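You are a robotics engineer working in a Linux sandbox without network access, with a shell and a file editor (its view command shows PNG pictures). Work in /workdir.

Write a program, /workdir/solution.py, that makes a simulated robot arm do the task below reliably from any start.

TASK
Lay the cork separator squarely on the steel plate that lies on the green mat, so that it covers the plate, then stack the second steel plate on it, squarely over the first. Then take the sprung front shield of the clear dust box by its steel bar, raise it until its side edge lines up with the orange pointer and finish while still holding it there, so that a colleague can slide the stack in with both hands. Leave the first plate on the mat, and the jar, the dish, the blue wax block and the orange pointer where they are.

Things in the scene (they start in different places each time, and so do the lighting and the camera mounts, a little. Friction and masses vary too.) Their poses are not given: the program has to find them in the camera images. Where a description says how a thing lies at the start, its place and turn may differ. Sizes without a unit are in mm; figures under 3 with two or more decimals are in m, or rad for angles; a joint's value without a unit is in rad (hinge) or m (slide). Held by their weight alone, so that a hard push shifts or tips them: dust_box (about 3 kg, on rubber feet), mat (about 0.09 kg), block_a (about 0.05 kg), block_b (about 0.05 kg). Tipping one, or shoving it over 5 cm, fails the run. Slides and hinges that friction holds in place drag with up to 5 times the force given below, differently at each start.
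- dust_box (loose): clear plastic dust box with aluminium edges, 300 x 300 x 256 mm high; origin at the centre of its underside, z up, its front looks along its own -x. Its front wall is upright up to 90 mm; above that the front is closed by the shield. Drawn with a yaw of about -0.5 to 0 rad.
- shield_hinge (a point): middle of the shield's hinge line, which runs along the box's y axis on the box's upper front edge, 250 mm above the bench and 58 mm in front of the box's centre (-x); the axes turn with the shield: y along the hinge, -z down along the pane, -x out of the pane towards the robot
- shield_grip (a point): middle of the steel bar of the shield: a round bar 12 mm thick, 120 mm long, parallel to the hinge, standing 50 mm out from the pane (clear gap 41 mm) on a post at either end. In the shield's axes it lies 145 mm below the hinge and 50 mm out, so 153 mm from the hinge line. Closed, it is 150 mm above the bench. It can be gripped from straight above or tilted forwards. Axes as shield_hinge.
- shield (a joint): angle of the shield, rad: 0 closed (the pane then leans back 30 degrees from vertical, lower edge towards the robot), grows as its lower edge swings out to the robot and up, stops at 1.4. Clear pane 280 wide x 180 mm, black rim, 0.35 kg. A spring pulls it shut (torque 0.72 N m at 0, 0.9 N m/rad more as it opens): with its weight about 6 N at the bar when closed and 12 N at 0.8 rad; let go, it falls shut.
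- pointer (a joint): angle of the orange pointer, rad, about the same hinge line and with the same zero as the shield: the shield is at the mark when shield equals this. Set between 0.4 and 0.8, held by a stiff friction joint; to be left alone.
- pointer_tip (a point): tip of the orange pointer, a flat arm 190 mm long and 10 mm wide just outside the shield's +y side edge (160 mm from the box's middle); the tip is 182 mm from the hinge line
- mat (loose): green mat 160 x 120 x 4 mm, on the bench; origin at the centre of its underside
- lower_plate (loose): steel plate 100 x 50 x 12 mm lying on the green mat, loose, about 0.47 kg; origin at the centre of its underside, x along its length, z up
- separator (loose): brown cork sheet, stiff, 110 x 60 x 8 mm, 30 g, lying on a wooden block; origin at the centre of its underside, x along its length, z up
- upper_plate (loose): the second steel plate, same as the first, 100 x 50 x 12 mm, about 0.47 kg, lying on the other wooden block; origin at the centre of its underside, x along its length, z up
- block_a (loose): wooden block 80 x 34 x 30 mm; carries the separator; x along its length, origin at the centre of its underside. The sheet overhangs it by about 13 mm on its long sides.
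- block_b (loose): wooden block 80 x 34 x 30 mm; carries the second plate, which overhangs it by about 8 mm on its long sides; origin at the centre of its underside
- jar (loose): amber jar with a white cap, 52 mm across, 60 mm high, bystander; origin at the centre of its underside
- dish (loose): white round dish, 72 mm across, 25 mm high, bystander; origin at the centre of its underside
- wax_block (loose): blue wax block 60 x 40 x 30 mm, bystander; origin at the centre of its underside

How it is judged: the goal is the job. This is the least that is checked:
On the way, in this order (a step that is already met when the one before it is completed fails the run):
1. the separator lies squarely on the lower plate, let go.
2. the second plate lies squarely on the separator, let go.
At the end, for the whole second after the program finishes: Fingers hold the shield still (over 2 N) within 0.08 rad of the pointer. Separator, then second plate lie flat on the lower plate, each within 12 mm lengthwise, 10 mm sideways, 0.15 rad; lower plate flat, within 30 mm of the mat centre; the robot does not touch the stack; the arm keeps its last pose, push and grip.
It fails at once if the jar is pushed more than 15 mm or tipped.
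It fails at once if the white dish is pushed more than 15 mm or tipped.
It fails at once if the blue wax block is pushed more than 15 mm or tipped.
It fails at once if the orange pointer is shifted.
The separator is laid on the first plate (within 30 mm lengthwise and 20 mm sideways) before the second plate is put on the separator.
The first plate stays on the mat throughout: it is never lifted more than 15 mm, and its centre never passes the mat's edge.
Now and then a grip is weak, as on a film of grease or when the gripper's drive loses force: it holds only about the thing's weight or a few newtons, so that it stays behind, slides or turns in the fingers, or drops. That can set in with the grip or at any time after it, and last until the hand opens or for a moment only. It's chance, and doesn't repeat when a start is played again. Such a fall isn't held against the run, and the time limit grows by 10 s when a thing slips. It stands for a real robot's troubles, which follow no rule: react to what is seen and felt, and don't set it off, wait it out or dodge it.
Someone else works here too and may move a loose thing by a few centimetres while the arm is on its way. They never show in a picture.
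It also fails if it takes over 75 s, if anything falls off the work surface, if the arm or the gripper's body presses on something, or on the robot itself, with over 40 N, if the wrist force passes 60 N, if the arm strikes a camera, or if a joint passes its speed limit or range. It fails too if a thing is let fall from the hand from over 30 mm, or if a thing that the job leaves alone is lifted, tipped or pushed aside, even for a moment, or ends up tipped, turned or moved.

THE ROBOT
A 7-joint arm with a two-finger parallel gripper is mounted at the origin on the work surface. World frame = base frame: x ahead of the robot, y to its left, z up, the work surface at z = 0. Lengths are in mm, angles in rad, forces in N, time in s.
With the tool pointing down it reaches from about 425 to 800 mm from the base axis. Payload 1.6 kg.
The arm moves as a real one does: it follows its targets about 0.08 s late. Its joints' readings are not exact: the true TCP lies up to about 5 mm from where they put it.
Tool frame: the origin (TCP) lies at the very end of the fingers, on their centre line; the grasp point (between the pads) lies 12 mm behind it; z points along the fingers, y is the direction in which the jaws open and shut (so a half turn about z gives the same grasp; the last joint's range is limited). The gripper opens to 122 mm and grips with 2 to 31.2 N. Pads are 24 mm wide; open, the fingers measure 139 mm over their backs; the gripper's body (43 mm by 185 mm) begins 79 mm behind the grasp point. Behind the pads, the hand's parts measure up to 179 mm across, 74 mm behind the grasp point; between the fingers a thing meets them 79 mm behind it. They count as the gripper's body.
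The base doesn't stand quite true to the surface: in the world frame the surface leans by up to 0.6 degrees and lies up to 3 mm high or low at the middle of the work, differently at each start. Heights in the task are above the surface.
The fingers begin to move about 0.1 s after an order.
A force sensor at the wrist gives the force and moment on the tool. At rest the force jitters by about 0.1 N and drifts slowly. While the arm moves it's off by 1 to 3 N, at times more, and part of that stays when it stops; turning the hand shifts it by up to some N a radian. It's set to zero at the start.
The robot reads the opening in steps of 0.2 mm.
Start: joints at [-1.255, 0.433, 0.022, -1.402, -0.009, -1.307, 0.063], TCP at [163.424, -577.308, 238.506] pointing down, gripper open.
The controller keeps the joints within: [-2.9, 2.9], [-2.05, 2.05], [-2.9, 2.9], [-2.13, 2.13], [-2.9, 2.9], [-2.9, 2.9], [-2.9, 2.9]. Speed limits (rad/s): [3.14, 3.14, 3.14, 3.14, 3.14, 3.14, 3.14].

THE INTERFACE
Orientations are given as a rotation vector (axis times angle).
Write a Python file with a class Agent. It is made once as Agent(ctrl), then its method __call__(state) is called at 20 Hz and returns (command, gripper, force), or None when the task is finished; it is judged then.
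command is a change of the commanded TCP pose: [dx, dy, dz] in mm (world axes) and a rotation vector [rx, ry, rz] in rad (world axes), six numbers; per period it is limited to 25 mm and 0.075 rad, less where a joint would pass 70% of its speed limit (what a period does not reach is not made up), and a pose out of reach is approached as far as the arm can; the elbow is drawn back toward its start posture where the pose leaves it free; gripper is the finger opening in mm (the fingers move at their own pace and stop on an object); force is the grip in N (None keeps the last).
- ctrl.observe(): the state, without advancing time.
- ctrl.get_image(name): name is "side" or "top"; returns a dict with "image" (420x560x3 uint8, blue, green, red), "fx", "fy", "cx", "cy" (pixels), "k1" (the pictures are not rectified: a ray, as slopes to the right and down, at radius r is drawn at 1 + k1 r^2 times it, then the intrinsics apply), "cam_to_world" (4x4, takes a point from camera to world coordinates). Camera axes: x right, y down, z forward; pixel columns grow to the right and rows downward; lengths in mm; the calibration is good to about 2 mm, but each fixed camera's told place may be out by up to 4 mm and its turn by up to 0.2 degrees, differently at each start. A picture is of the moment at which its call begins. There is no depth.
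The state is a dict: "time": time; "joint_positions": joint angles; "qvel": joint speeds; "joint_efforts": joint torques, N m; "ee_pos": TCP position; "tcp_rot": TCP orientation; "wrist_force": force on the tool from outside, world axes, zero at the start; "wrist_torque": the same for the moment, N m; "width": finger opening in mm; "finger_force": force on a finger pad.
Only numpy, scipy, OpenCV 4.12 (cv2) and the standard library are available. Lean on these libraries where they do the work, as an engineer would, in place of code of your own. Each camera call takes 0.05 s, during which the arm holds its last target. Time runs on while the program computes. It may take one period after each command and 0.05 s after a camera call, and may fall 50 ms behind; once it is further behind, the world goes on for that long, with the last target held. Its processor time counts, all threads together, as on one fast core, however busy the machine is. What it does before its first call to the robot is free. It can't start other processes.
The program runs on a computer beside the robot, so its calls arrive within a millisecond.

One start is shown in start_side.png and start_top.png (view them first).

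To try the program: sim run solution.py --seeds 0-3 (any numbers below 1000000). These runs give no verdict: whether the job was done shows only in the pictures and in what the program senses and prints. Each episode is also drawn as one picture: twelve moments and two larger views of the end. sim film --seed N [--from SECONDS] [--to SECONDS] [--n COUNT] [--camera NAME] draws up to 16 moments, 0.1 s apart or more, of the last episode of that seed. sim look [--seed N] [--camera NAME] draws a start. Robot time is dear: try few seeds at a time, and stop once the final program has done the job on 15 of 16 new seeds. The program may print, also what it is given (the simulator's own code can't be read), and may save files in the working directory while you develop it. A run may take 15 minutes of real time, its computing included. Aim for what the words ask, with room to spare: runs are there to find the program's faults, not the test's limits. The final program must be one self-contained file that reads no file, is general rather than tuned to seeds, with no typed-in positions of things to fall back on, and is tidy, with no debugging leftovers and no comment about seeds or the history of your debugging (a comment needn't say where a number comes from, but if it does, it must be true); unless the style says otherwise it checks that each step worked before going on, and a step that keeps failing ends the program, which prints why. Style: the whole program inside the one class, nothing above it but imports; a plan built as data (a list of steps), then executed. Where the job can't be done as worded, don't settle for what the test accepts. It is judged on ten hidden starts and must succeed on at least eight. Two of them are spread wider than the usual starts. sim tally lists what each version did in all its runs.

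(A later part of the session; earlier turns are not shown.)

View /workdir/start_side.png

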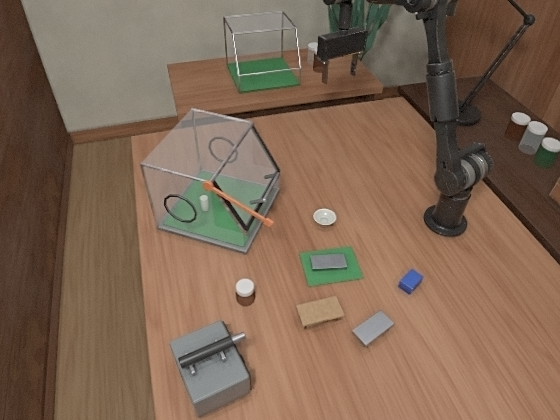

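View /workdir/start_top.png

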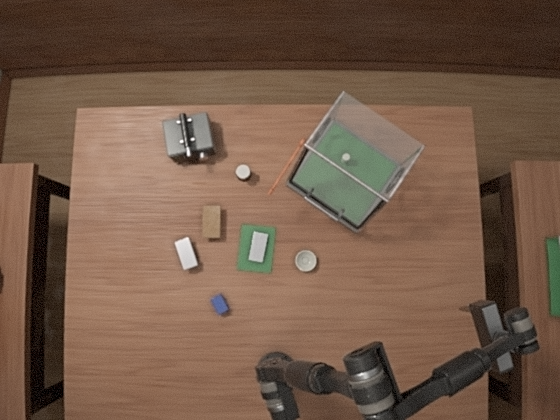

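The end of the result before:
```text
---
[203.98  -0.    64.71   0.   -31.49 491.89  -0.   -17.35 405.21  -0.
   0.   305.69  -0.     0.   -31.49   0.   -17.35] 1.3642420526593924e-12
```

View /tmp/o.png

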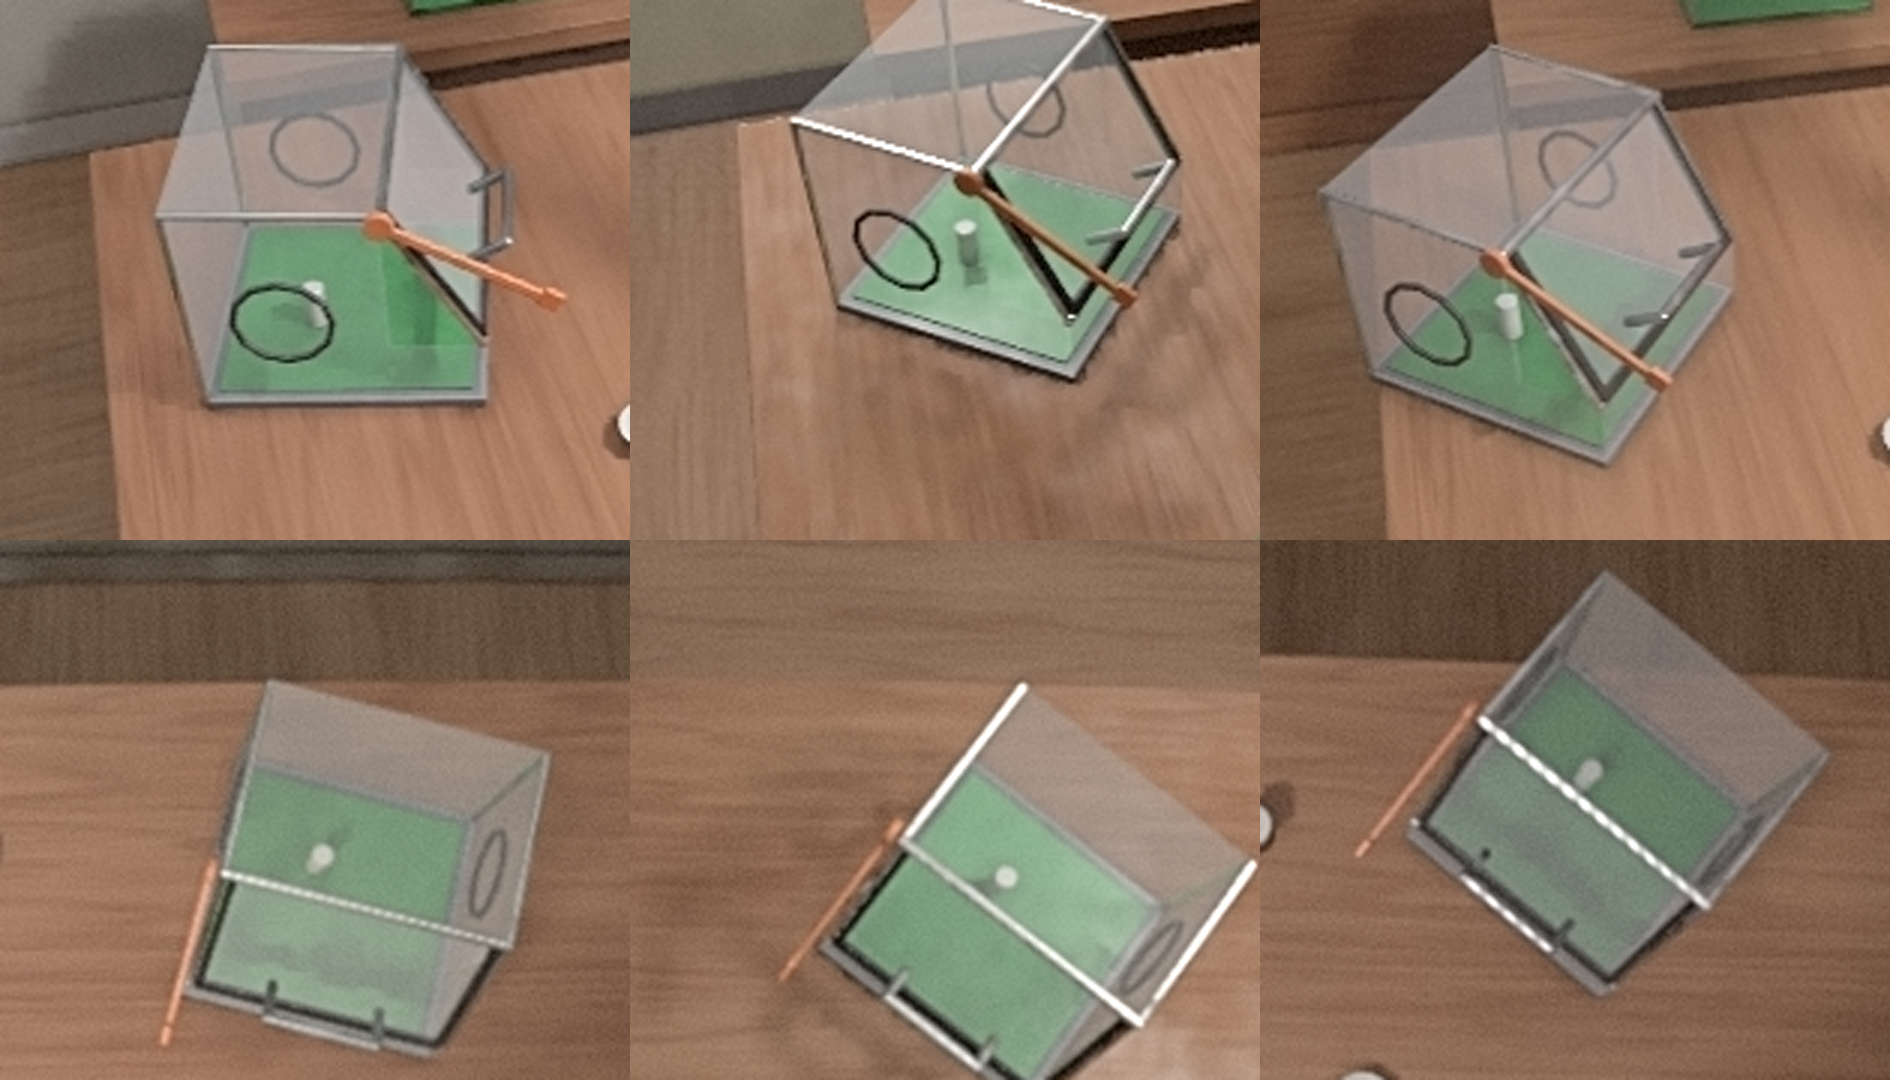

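```bash
cd /workdir; cat > t1.py <<'E'
from util import *
D=load()
rows=[];rows2=[]
for i,d in enumerate(D):
  out=[]
  for n in ('top','side'):
    c=d[n][0]; im=cv2.GaussianBlur(c['image'].astype('f4'),(0,0),.8); l=np.log(im+4)
    o=ortho(c,10,300,1000,-650,500,2,l)
    a=o[...,2]-o[...,0]; g=o[...,1]-o[...,0]
    w=ortho(c,0,300,750,-100,500,4,l); aw=np.median(w[...,2]-w[...,0]); k=np.median((w[...,1]-w[...,0])/(w[...,2]-w[...,0]+1e-6))
    b=g-k*a
    m=cv2.morphologyEx(((o[...,1]-np.maximum(o[...,0],o[...,2]))>.06).astype('u1'),cv2.MORPH_CLOSE,np.ones((11,11)))
    cs=sorted(cv2.findContours(m,0,2)[0],key=cv2.contourArea)[::-1]
    r=cv2.minAreaRect(cs[0])
    out+=[n,round(float(aw),2),round(float(k),2),np.round([1000-2*r[0][1],500-2*r[0][0],2*r[1][0],2*r[1][1],r[2]])]
    if n=='top': rows.append(np.clip(b[100:,:260]*1500+100,0,255).astype('u1'))
    else: rows2.append(np.clip(b[100:,:260]*1500+100,0,255).astype('u1'))
  print(i,*out)
R_=rows+rows2
cv2.imwrite('/tmp/o.png',np.vstack([np.hstack(R_[j*8:j*8+8]) for j in range(6)]))
E
python3 t1.py
```

View /tmp/o.png

```text
0 top 0.47 0.45 [ 733. -264.  278.  262.   43.] side 0.52 0.44 [ 761. -217.  160.  278.   43.]
1 top 0.48 0.44 [ 666. -330.  271.  268.   16.] side 0.48 0.42 [ 663. -335.  287.  280.   15.]
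2 top 0.47 0.46 [ 752. -314.  281.  260.   41.] side 0.44 0.43 [ 786. -264.  168.  277.   40.]
3 top 0.46 0.47 [ 724. -295.  278.  261.   40.] side 0.54 0.48 [ 755. -243.  166.  276.   40.]
4 top 0.41 0.47 [ 649. -239.  281.  270.   35.] side 0.44 0.45 [ 648. -236.  278.  280.   35.]
5 top 0.41 0.46 [ 629. -215.  282.  276.   27.] side 0.45 0.47 [ 625. -217.  280.  283.   27.]
6 top 0.49 0.49 [ 721. -203.  278.  269.   32.] side 0.47 0.47 [ 717. -201.  279.  282.   32.]
7 top 0.42 0.43 [ 629. -308.  280.  273.   37.] side 0.45 0.46 [ 628. -308.  282.  284.   36.]
8 top 0.45 0.46 [ 633. -405.  264.  268.   21.] side 0.48 0.46 [ 630. -390.  282.  277.   20.]
9 top 0.47 0.46 [ 639. -357.  270.  266.   21.] side 0.36 0.4 [ 630. -359.  288.  279.   20.]
10 top 0.5 0.46 [ 644. -377.  280.  275.   38.] side 0.47 0.45 [ 657. -363.  230.  285.   38.]
11 top 0.48 0.44 [ 754. -332.  276.  258.   39.] side 0.48 0.44 [ 779. -285.  181.  273.   38.]
12 top 0.52 0.49 [ 665. -251.  278.  264.   43.] side 0.43 0.45 [ 698. -216.  183.  278.   42.]
13 top 0.35 0.44 [ 670. -269.  280.  268.   35.] side 0.47 0.45 [ 660. -269.  282.  280.   35.]
14 top 0.43 0.45 [ 699. -316.  277.  270.   18.] side 0.47 0.45 [ 700. -322.  285.  286.   18.]
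15 top 0.46 0.45 [ 729. -161.  273.  267.   42.] side 0.46 0.45 [ 723. -161.  279.  281.   42.]
16 top 0.53 0.45 [ 698. -363.  281.  268.   33.] side 0.49 0.43 [ 702. -361.  267.  282.   33.]
17 top 0.39 0.45 [ 642. -389.  277.  266.   32.] side 0.42 0.45 [ 644. -395.  283.  285.   33.]
18 top 0.49 0.46 [ 618. -247.  275.  272.   41.] side 0.4 0.45 [ 639. -232.  214.  276.   41.]
19 top 0.46 0.48 [ 665. -249.  279.  272.   41.] side 0.46 0.47 [ 690. -214.  193.  281.   41.]
20 top 0.46 0.41 [ 689. -355.  280.  265.   27.] side 0.36 0.39 [ 687. -350.  281.  285.   28.]
21 top 0.44 0.45 [ 721. -268.  276.  261.   40.] side 0.5 0.47 [ 743. -226.  171.  278.   40.]
22 top 0.44 0.47 [ 678. -330.  278.  268.   40.] side 0.46 0.45 [ 672. -332.  283.  283.   39.]
23 top 0.42 0.41 [ 654. -410.  271.  268.   24.] side 0.49 0.43 [ 649. -407.  287.  279.   24.]
```

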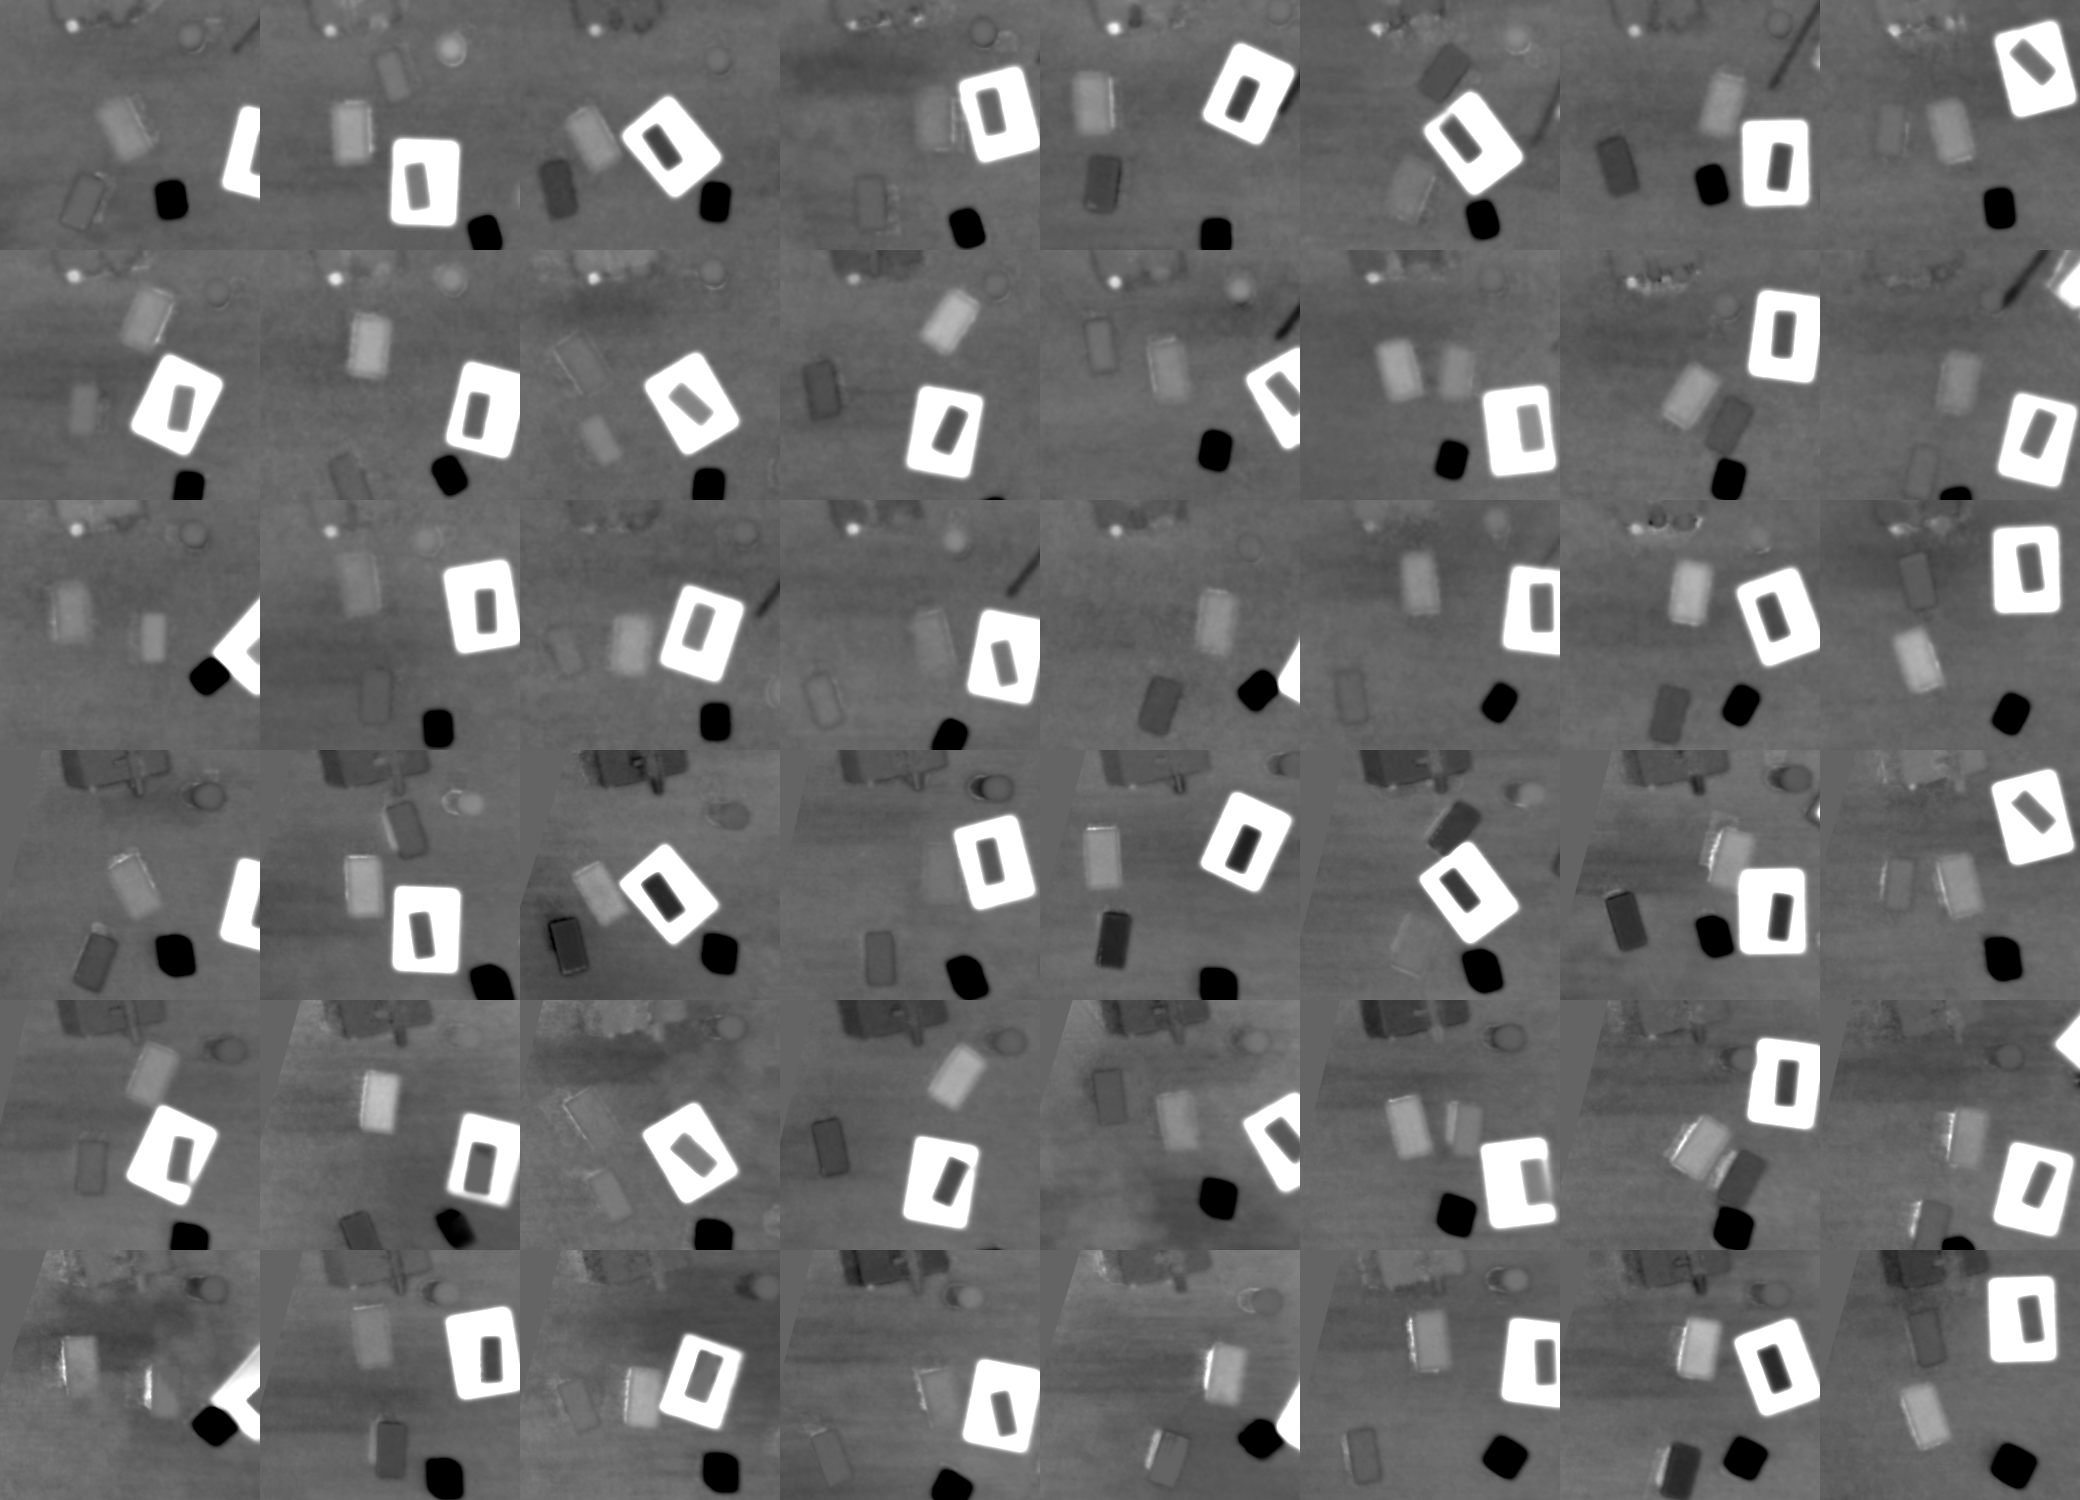

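```bash
cd /workdir; cat > p_head.py <<'E'
import cv2
import numpy as np
from scipy.interpolate import PchipInterpolator
from scipy.optimize import minimize
from scipy.spatial.transform import Rotation


class Agent:
    """Stacks cork and steel on the first plate, then holds the shield at the pointer.

    Lengths are in mm. A pose is [x, y, z, yaw, pitch, roll]; for a flat thing it is
    that of the middle of its top face, for the dust box that of its origin.
    """

    class Failure(Exception):
        """A step did not work."""

    # length, width, thickness and colour class of the flat things
    SHAPES = {
        "mat": (160, 120, 4, "green"),
        "lower_plate": (100, 50, 12, "grey"),
        "separator": (110, 60, 8, "brown"),
        "upper_plate": (100, 50, 12, "grey"),
        "box_floor": (280, 280, 2, "green"),
    }
    BLOCK_HEIGHT = 30
    FLOOR_HEIGHT = 12
    HINGE = np.array([-58.0, 0.0, 250.0])
    SHIELD_LEAN = np.pi / 6
    # the hand in the tool frame: centre and half sizes of its body and its wrist
    HAND = [((0, 0, -126), (22, 93, 40)), ((0, 0, -236), (30, 30, 70))]
E
cat > p_vis.py <<'E'

    # ---------------------------------------------------------------- geometry

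    @staticmethod
    def turn(pose):
        return Rotation.from_euler("ZYX", pose[3:])

    @staticmethod
    def flat_pose(xy, z, yaw):
        return np.array([xy[0], xy[1], z, yaw, 0.0, 0.0])

    @staticmethod
    def half_turn(angle):
        """The angle, wrapped for a thing that is the same after a half turn."""
        return (angle + np.pi / 2) % np.pi - np.pi / 2

    @staticmethod
    def corners(centre, half):
        signs = np.array(np.meshgrid([-1, 1], [-1, 1], [-1, 1])).reshape(3, -1).T
        return np.asarray(centre) + signs * half

    def offset(self, pose, reference):
        """Lengthwise, sideways and turning error of a pose against a reference."""
        along, across, _ = self.turn(reference).inv().apply(pose[:3] - reference[:3])
        return np.array([along, across, self.half_turn(pose[3] - reference[3])])

    def on_shield(self, box, angle, points):
        """World positions of points given in the axes of the shield at this angle."""
        swung = Rotation.from_euler("y", self.SHIELD_LEAN + angle).apply(points)
        return box[:3] + self.turn(box).apply(self.HINGE + swung)

    # ------------------------------------------------------------------ images

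    @staticmethod
    def project(view, points):
        ray = (points - view["origin"]) @ view["axes"]
        slope = ray[..., :2] / np.maximum(ray[..., 2:], 1.0)
        r2 = np.minimum((slope ** 2).sum(-1, keepdims=True), 2.0)
        return slope * (1 + view["k1"] * r2) * view["focal"] + view["centre"]

    def sample(self, view, layer, points):
        """Values of one of a view's layers at a 2-D array of world points."""
        pixels = self.project(view, points).astype(np.float32)
        return cv2.remap(view[layer], pixels, None, cv2.INTER_LINEAR)

    @staticmethod
    def grid(centre, z, radius, step):
        """A level square of points, x growing with the column and y with the row."""
        ticks = np.arange(-(radius // step), radius // step + 1) * step
        x, y = np.meshgrid(centre[0] + ticks, centre[1] + ticks)
        return np.dstack([x, y, np.full(x.shape, float(z))])

    def robot_solids(self):
        """Corner points of boxes that enclose the arm, the hand and the fingers."""
        state = self.state
        tool, tcp = Rotation.from_rotvec(state["tcp_rot"]), np.asarray(state["ee_pos"])
        fingers = [((0, s * (state["width"] / 2 + 4), -45), (13, 6, 46)) for s in (-1, 1)]
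        solids = [tcp + self.hand_shift + tool.apply(self.corners(*part)) for part in self.HAND + fingers]
        q = state["joint_positions"]
        forearm = Rotation.from_euler("ZYZ", q[:3]) * Rotation.from_euler("YZ", [-q[3], q[4]])
        wrist = tcp + tool.apply([0, 0, -306])
        for part in [((0, 50, 0), (45, 90, 45)), ((0, 40, -210), (50, 65, 250))]:
            solids.append(wrist + forearm.apply(self.corners(*part)))
        return solids

    def look(self, hidden=()):
        """Both cameras' pictures as layers; "clear" masks the robot and the given solids."""
        shots = {name: self.ctrl.get_image(name) for name in ("top", "side")}
        solids = self.robot_solids() + list(hidden)
        views = []
        for name, shot in shots.items():
            frame = np.asarray(shot["cam_to_world"], float)
            view = {"name": name, "origin": frame[:3, 3] + self.camera_shift[name], "axes": frame[:3, :3],
                    "focal": np.array([shot["fx"], shot["fy"]]), "k1": shot["k1"],
                    "centre": np.array([shot["cx"], shot["cy"]])}
            blue, green, red = cv2.split(cv2.log(cv2.GaussianBlur(shot["image"].astype(np.float32) + 8, (0, 0), 0.6)))
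            warmth = red - blue
            hue = green - blue - 0.45 * warmth
            bench = np.median(warmth[::4, ::4][warmth[::4, ::4] > 0.2])
            greenness = green - np.maximum(red, blue)
            view["colour"] = cv2.merge([green, 1.5 * warmth, 3 * hue])
            view["green"] = np.clip((greenness - 0.03) / 0.06, 0, 1)
            neutral = (1 - view["green"]) * np.clip((warmth + 0.3) / 0.1, 0, 1)
            view["brown"] = neutral * np.clip((warmth / bench - 0.35) / 0.25, 0, 1)
            view["grey"] = neutral - view["brown"]
            view["orange"] = np.clip(red - green - 0.7 * bench, 0, 0.25)
            clear = np.ones(green.shape, np.uint8)
            for solid in solids:
                cv2.fillConvexPoly(clear, cv2.convexHull(np.rint(self.project(view, solid)).astype(np.int32)), 0)
            view["clear"] = cv2.erode(clear, np.ones((5, 5), np.uint8)).astype(np.float32)
            views.append(view)
        return views

    # -------------------------------------------------------------- flat things

    def candidates(self, views, name, centre, z, radius, count):
        """The best few level poses near a centre, by edge strength and colour inside."""
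        length, width, _, colour = self.SHAPES[name]
        step = 3
        points = self.grid(centre, z, radius + length * 0.6, step)
        size = len(points)
        layers = []
        for view in views:
            clear = self.sample(view, "clear", points)
            image = self.sample(view, "colour", points)
            slopes = [cv2.Sobel(image, -1, *axis, scale=0.25) * clear[..., None] for axis in ((1, 0), (0, 1))]
            layers.append((slopes, clear, clear * self.sample(view, colour, points)))
        seen, matching = (sum(layer[i] for layer in layers) for i in (1, 2))
        a, b = round(length / 2 / step), round(width / 2 / step)
        stroke = min(round(0.9 * width / step) | 1, 25)
        ends = [(s * a, t * (b - stroke // 2 - 1)) for s in (-1, 1) for t in (-0.5, 0.5)]
        sides = [(t * (a - stroke // 2 - 1), s * b) for s in (-1, 1) for t in (-1, 0, 1)]
        best, best_yaw = np.zeros((2, size, size), np.float32)
        for yaw in np.arange(-90, 90, 6.0):
            warp = cv2.getRotationMatrix2D((size // 2, size // 2), yaw, 1)
            cos, sin = float(np.cos(np.radians(yaw))), float(np.sin(np.radians(yaw)))

            def aligned(image, kernel):
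                return cv2.blur(cv2.warpAffine(image, warp, (size, size)), kernel)

            score = np.zeros((size, size), np.float32)
            for u, v, kernel, places in ((cos, sin, (1, stroke), ends), (-sin, cos, (stroke, 1), sides)):
                strength = 0
                for (gx, gy), _, _ in layers:
                    edge = aligned(cv2.addWeighted(gx, u, gy, v, 0), kernel)
                    strength += cv2.log(1 + cv2.transform(edge * edge, np.full((1, 3), 400.0)))
                for dx, dy in places:
                    score += np.roll(strength, (-round(dy), -round(dx)), (0, 1))
            inside = (2 * a - 3, 2 * b - 3)
            score *= (aligned(matching, inside) / (aligned(seen, inside) + 0.02)) ** 2
            score = cv2.warpAffine(score, warp, (size, size), flags=cv2.WARP_INVERSE_MAP)
            best_yaw[score > best] = np.radians(yaw)
            np.maximum(best, score, out=best)
        best[np.linalg.norm(points[..., :2] - centre[:2], axis=-1) > radius] = 0
        found = []
        for _ in range(count):
            row, column = np.unravel_index(best.argmax(), best.shape)
            found.append(self.flat_pose(points[row, column], z, best_yaw[row, column]))
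            cv2.circle(best, (int(column), int(row)), 4, 0, -1)
        return found

    def refine(self, views, name, start, free=(0, 1, 3)):
        """Fits the top face's outline to the pictures; returns pose, score, share seen."""
        length, width, _, colour = self.SHAPES[name]
        strokes = []
        for normal, reach, span in (((1, 0), length, width), ((0, 1), width, length)):
            normal = np.array([*normal, 0.0])
            count = round(span / 17)
            along = np.linspace(3 - span / 2, span / 2 - 3, 4 * count)[:, None] * np.cross(normal, [0, 0, 1])
            for side in (-1, 1):
                strokes.append([along + side * normal * (reach / 2 + d) for d in (-8, -2.5, 2.5)])
        outline = np.concatenate(strokes, axis=1)

        def placed(pose):
            return outline @ self.turn(pose).as_matrix().T + pose[:3]

        def grouped(view, layer, points):
            values = self.sample(view, layer, points)
            return values.reshape(3, outline.shape[1] // 4, 4, -1).mean(axis=2)

        visible = [grouped(view, "clear", placed(start)).min(axis=(0, 2)) > 0.7 for view in views]
        total = sum(v.sum() for v in visible)
        if total < 4:
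            return start, 0.0, 0.0
        scale = np.array([3, 3, 5, 0.06, 0.15, 0.15])[list(free)]

        def pose_of(x):
            pose = start.copy()
            pose[list(free)] += x * scale
            return pose

        def cost(x):
            points, score = placed(pose_of(x)), 0.0
            for view, keep in zip(views, visible):
                deep, inner, outer = grouped(view, "colour", points)[:, keep]
                edge = np.linalg.norm(outer - inner, axis=1)
                uneven = np.linalg.norm(inner - deep, axis=1)
                score += (np.log1p(edge / 0.08) - 0.6 * np.log1p(uneven / 0.08)).sum()
            return -score / total

        simplex = np.vstack([np.zeros(len(free)), np.eye(len(free))]) - 0.3
        fit = minimize(cost, simplex[0], method="Nelder-Mead",
                       options={"initial_simplex": simplex, "xatol": 0.05, "fatol": 0.01, "maxfev": 50 * len(free)})
        pose = pose_of(fit.x)
        match = sum(grouped(view, colour, placed(pose))[0, keep].sum() for view, keep in zip(views, visible))
        return pose, -fit.fun * (match / total) ** 2, np.any(visible, axis=0).mean()

    def find(self, views, name, centre, z, radius, count=2):
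        """The best pose of a flat thing at a known height, with its score and share seen."""
        fits = [self.refine(views, name, pose) for pose in self.candidates(views, name, centre, z, radius, count)]
        return max(fits, key=lambda fit: fit[1] * np.sqrt(fit[2]))

    def green_patches(self, view):
        """Centre, area and yaw of the green patches within the arm's reach."""
        step = 4
        points = self.grid((600, 0), 8, 700, step)
        mask = (self.sample(view, "green", points) > 0.5) & (np.linalg.norm(points, axis=-1) < 1000)
        mask = cv2.morphologyEx(mask.astype(np.uint8), cv2.MORPH_CLOSE, np.ones((5, 5), np.uint8))
        patches = []
        for contour in cv2.findContours(mask, cv2.RETR_EXTERNAL, cv2.CHAIN_APPROX_SIMPLE)[0]:
            middle, (a, b), angle = cv2.minAreaRect(contour)
            patches.append((points[0, 0, :2] + step * np.array(middle), a * b * step ** 2, np.radians(angle)))
        return patches
E
cat > t2.py <<'E'
from util import *
import time,sys
cv2.setNumThreads(1)
exec(open('p_head.py').read()+open('p_vis.py').read())
class C:
    def __init__(s,d): s.d=d
    def get_image(s,n): return s.d[n][0]
def mk(d):
    A=Agent(); A.ctrl=C(d); A.state=d['st']; A.camera_shift={'top':np.zeros(3),'side':np.zeros(3)}; A.hand_shift=np.zeros(3); return A
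def draw(A,im,v,name,p,k=3,col=(0,0,255)):
    l,w=A.SHAPES[name][:2]
    P=A.turn(p).apply([[l/2,w/2,0],[l/2,-w/2,0],[-l/2,-w/2,0],[-l/2,w/2,0]])+p[:3]
    cv2.polylines(im,[np.int32(((A.project(v,P)+.5)*k-.5)*16)],True,col,1,16,4)
if __name__=='__main__':
  np.set_printoptions(precision=2,suppress=True,linewidth=200)
  tiles=[]
  for i,d in enumerate(load()):
    A=mk(d); t=time.time(); V=A.look(); t1=time.time()-t
    P=A.green_patches(V[0]); m=min(P,key=lambda p:abs(np.log(p[1]+1)-np.log(160*120)))
    f=[A.find([v],'mat',m[0],4,30,1) for v in V]; dd=f[0][0][:3]-f[1][0][:3]
    V[0]['origin']=V[0]['origin']-dd/2;V[1]['origin']=V[1]['origin']+dd/2
    mat=A.refine(V,'mat',f[0][0]-np.r_[dd/2,0,0,0])
    r={'mat':mat,'lower_plate':A.find(V,'lower_plate',mat[0],16,50)}
    V2=V
    for v in V:
        cv2.fillConvexPoly(v['clear'],cv2.convexHull(np.int32(A.project(v,A.turn(r['lower_plate'][0]).apply(A.corners([0,0,0],[55,30,3]))+r['lower_plate'][0][:3]))),0)
    r['separator']=A.find(V,'separator',mat[0],38,420,4)
    r['upper_plate']=A.find(V,'upper_plate',mat[0],42,420,4)
    t=time.time()-t
    print(i,'%.2f %.2f'%(t1,t),dd[:2],*[(np.r_[x[0][[0,1,3]],x[1]]) for x in r.values()])
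    print('      per-cam diff',*[ (A.refine([V[0]],n,r[n][0])[0]-A.refine([V[1]],n,r[n][0])[0])[[0,1,3]] for n in ('separator','upper_plate')],*[np.array([A.refine([v],n,r[n][0])[1] for v in V]) for n in ('separator','upper_plate')])
    im=cv2.resize(d['side'][0]['image'],None,fx=2,fy=2,interpolation=2)
    for n in r: draw(A,im,V[1],n,r[n][0],2)
    tiles.append(im[400:820,470:890])
  cv2.imwrite('/tmp/o.png',np.vstack([np.hstack(tiles[j*6:j*6+6]) for j in range(4)]))
E
python3 t2.py
```

View /tmp/o.png

```text
0 0.02 0.59 [6.84 0.12] [489.2  -25.59  -0.25   0.76] [491.86 -27.4   -0.24   0.81] [536.01 247.51   0.48   1.06] [392.53 325.48  -0.38   1.32]
      per-cam diff [ 0.98  2.93 -0.01] [-0.16  2.89 -0.01] [0.88 1.36] [1.47 1.28]
1 0.01 0.54 [-3.25  7.13] [437.66 168.25  -0.03   0.81] [429.45 182.94   0.14   0.84] [533.08 308.31   0.04   1.41] [643.4  227.52   0.32   1.17]
      per-cam diff [-1.   -1.08 -0.  ] [ 0.19 -0.93 -0.01] [1.25 1.6 ] [1.05 1.31]
2 0.01 0.54 [-2.08 -0.42] [508.14 198.42   0.7    0.79] [506.33 215.94   0.62   1.05] [519.9  348.58   0.53   1.07] [419.52 413.21   0.24   1.26]
      per-cam diff [ 0.11 -0.7  -0.01] [ 1.01  1.31 -0.03] [1.05 1.08] [0.79 1.79]
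3 0.01 0.55 [-1.93 -4.55] [573.8   64.81   0.26   0.73] [578.18  81.17   0.22   0.92] [560.04 190.77  -0.     1.12] [394.36 313.49   0.05   1.3 ]
      per-cam diff [ 0.33 -0.15 -0.  ] [0.32 2.16 0.03] [1.14 1.11] [1.32 1.38]
4 0.01 0.53 [-2.19 -0.28] [615.64  84.34  -0.43   0.87] [603.19  96.42  -0.41   0.9 ] [588.83 386.46   0.06   1.39] [429.8  366.76  -0.14   1.26]
      per-cam diff [ 2.54  0.85 -0.01] [2.99 1.43 0.02] [1.21 1.68] [1.36 1.27]
5 0.01 0.54 [ 1.19 -4.06] [514.26 157.26   0.65   0.86] [521.5  180.54   0.67   0.89] [423.14 278.62  -0.39   1.03] [646.56 209.38  -0.65   1.39]
      per-cam diff [-1.9  -1.62  0.01] [-0.54  0.66  0.03] [0.97 1.2 ] [1.4 1.4]
6 0.01 0.53 [-2.79 -2.48] [474.76  71.61   0.02   0.76] [466.6   62.51  -0.12   0.99] [585.22 172.83  -0.27   1.14] [466.7  378.76   0.29   1.4 ]
      per-cam diff [ 1.49 -0.13 -0.02] [ 0.55 -1.44 -0.  ] [0.99 1.33] [1.04 1.8 ]
7 0.01 0.53 [-1.17 -0.37] [665.24  70.4    0.25   0.88] [676.79  75.69   0.79   0.89] [536.73 234.27   0.25   1.25] [538.8  353.19  -0.09   1.29]
      per-cam diff [-0.32  0.57  0.01] [ 0.42 -0.21  0.01] [1.03 1.49] [1.21 1.36]
8 0.01 0.50 [ 2.75 -4.79] [490.27 151.03  -0.45   0.77] [482.58 141.36  -0.19   0.77] [655.73 208.22  -0.41   1.22] [476.43 330.17  -0.08   1.3 ]
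      per-cam diff [-0.26 -2.34  0.01] [-0.   -0.26 -0.  ] [1.25 1.31] [1.35 1.26]
9 0.01 0.52 [2.54 4.58] [479.56  44.88  -0.24   0.69] [468.13  66.28  -0.18   1.12] [603.1  275.05  -0.11   1.13] [336.29 311.88   0.37   1.49]
      per-cam diff [ 0.32 -2.24 -0.  ] [ 1.16 -0.74 -0.01] [1.28 1.08] [1.24 1.8 ]
10 0.01 0.50 [0.89 2.11] [493.74 156.47   0.53   0.85] [492.01 156.7    0.83   0.94] [568.66 366.12   0.58   1.46] [419.42 331.31   0.5    1.4 ]
      per-cam diff [ 0.76 -1.8  -0.01] [ 0.27 -0.88  0.  ] [1.37 1.67] [1.29 1.54]
11 0.01 0.51 [ 2.93 -2.48] [434.48 174.18  -0.18   0.68] [438.89 162.26  -0.41   0.88] [651.76 160.7   -0.59   1.04] [516.62 409.38   0.2    1.23]
      per-cam diff [-0.54 -2.01 -0.01] [-0.12 -0.86 -0.02] [1.04 1.12] [1.02 1.46]
12 0.01 0.53 [-8.37 -0.28] [508.01  -5.45   0.51   0.74] [516.84   8.24   0.7    0.94] [557.52 238.06   0.17   1.05] [607.41 372.9    0.13   1.4 ]
      per-cam diff [-0.16 -1.35 -0.  ] [-0.27 -1.42  0.01] [1.1  1.04] [1.16 1.69]
13 0.01 0.51 [ 6.88 -0.2 ] [435.93  62.89   0.12   0.62] [441.45  39.1    0.15   0.81] [556.01 296.12   0.25   1.05] [549.73 183.97  -0.12   1.4 ]
      per-cam diff [-0.51  2.7   0.  ] [-0.86  2.37 -0.  ] [0.84 1.37] [1.43 1.47]
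14 0.01 0.51 [-3.59  3.62] [631.6   46.82  -0.14   0.87] [634.01  52.08  -0.09   0.95] [511.33 234.65  -0.58   1.28] [450.63 158.27  -0.48   1.15]
      per-cam diff [-1.48 -0.71  0.01] [-1.63 -1.1   0.  ] [1.06 1.55] [1.16 1.2 ]
15 0.01 0.52 [ 1.04 -2.89] [420.56  67.68  -0.23   0.67] [433.55  64.87  -0.4    0.98] [533.21 218.49  -0.17   1.1 ] [356.7  290.03  -0.23   1.27]
      per-cam diff [-0.44  2.08 -0.  ] [-1.14  1.97  0.  ] [1.04 1.25] [1.17 1.46]
16 0.01 0.54 [-3.98  3.29] [513.56 -24.92  -0.73   0.55] [516.52 -37.79  -0.81   1.05] [573.29 349.94   0.08   1.13] [524.55 188.36  -0.01   1.47]
      per-cam diff [ 0.69 -3.01  0.  ] [ 1.09 -2.88  0.02] [1.06 1.4 ] [1.08 1.92]
17 0.01 0.53 [-4.98  7.95] [590.89  52.69   0.17   0.86] [580.14  46.24   0.05   0.77] [629.   293.12   0.13   1.27] [410.27 259.35  -0.05   1.42]
      per-cam diff [0.52 0.21 0.01] [0.9  0.74 0.01] [1.07 1.47] [1.3  1.56]
18 0.01 0.55 [-1.35  6.55] [534.35 134.3   -0.32   0.63] [547.52 140.69  -0.34   1.18] [510.48 268.8   -0.09   0.87] [498.41 396.57   0.37   1.18]
      per-cam diff [ 0.27 -2.09  0.01] [-0.94 -1.11  0.  ] [0.78 1.04] [0.86 1.55]
19 0.01 0.53 [-0.27 -2.8 ] [487.46  49.42  -0.2    0.77] [473.58  54.5    0.22   0.52] [510.26 191.95   0.24   1.06] [396.73 406.55   0.36   1.23]
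      per-cam diff [ 0.73  0.59 -0.02] [ 1.58 -1.31 -0.05] [0.98 1.16] [0.88 1.63]
20 0.01 0.53 [-4.05  0.43] [470.11 -67.21  -0.52   0.77] [470.17 -74.14  -0.77   1.12] [555.24 144.85  -0.15   1.07] [391.7  257.58  -0.33   1.45]
      per-cam diff [-0.24 -1.14  0.  ] [-0.71 -2.97  0.01] [1.23 0.94] [1.3  1.81]
21 0.01 0.51 [7.74 3.46] [578.04  22.45  -0.12   0.65] [581.06  15.58   0.04   0.93] [628.15 255.72   0.1    1.18] [405.04 387.32   0.16   1.07]
      per-cam diff [-0.35  0.06 -0.02] [-2.22  1.89 -0.  ] [0.88 1.49] [0.99 1.22]
22 0.01 0.52 [2.66 0.19] [567.44  60.51   0.35   0.78] [565.27  74.7    0.35   1.15] [609.81 235.39  -0.17   1.23] [369.97 274.78  -0.25   1.24]
      per-cam diff [ 0.92 -0.39 -0.01] [ 0.28  1.41 -0.  ] [1.11 1.38] [1.17 1.32]
23 0.01 0.49 [ 1.76 -2.78] [662.62  90.63   0.03   0.81] [663.77  81.16   0.14   0.98] [479.07 300.72   0.34   1.11] [630.55 299.59   0.24   1.44]
      per-cam diff [-0.54  1.26 -0.01] [ 0.1  -0.36 -0.  ] [0.9  1.34] [1.48 1.41]
```

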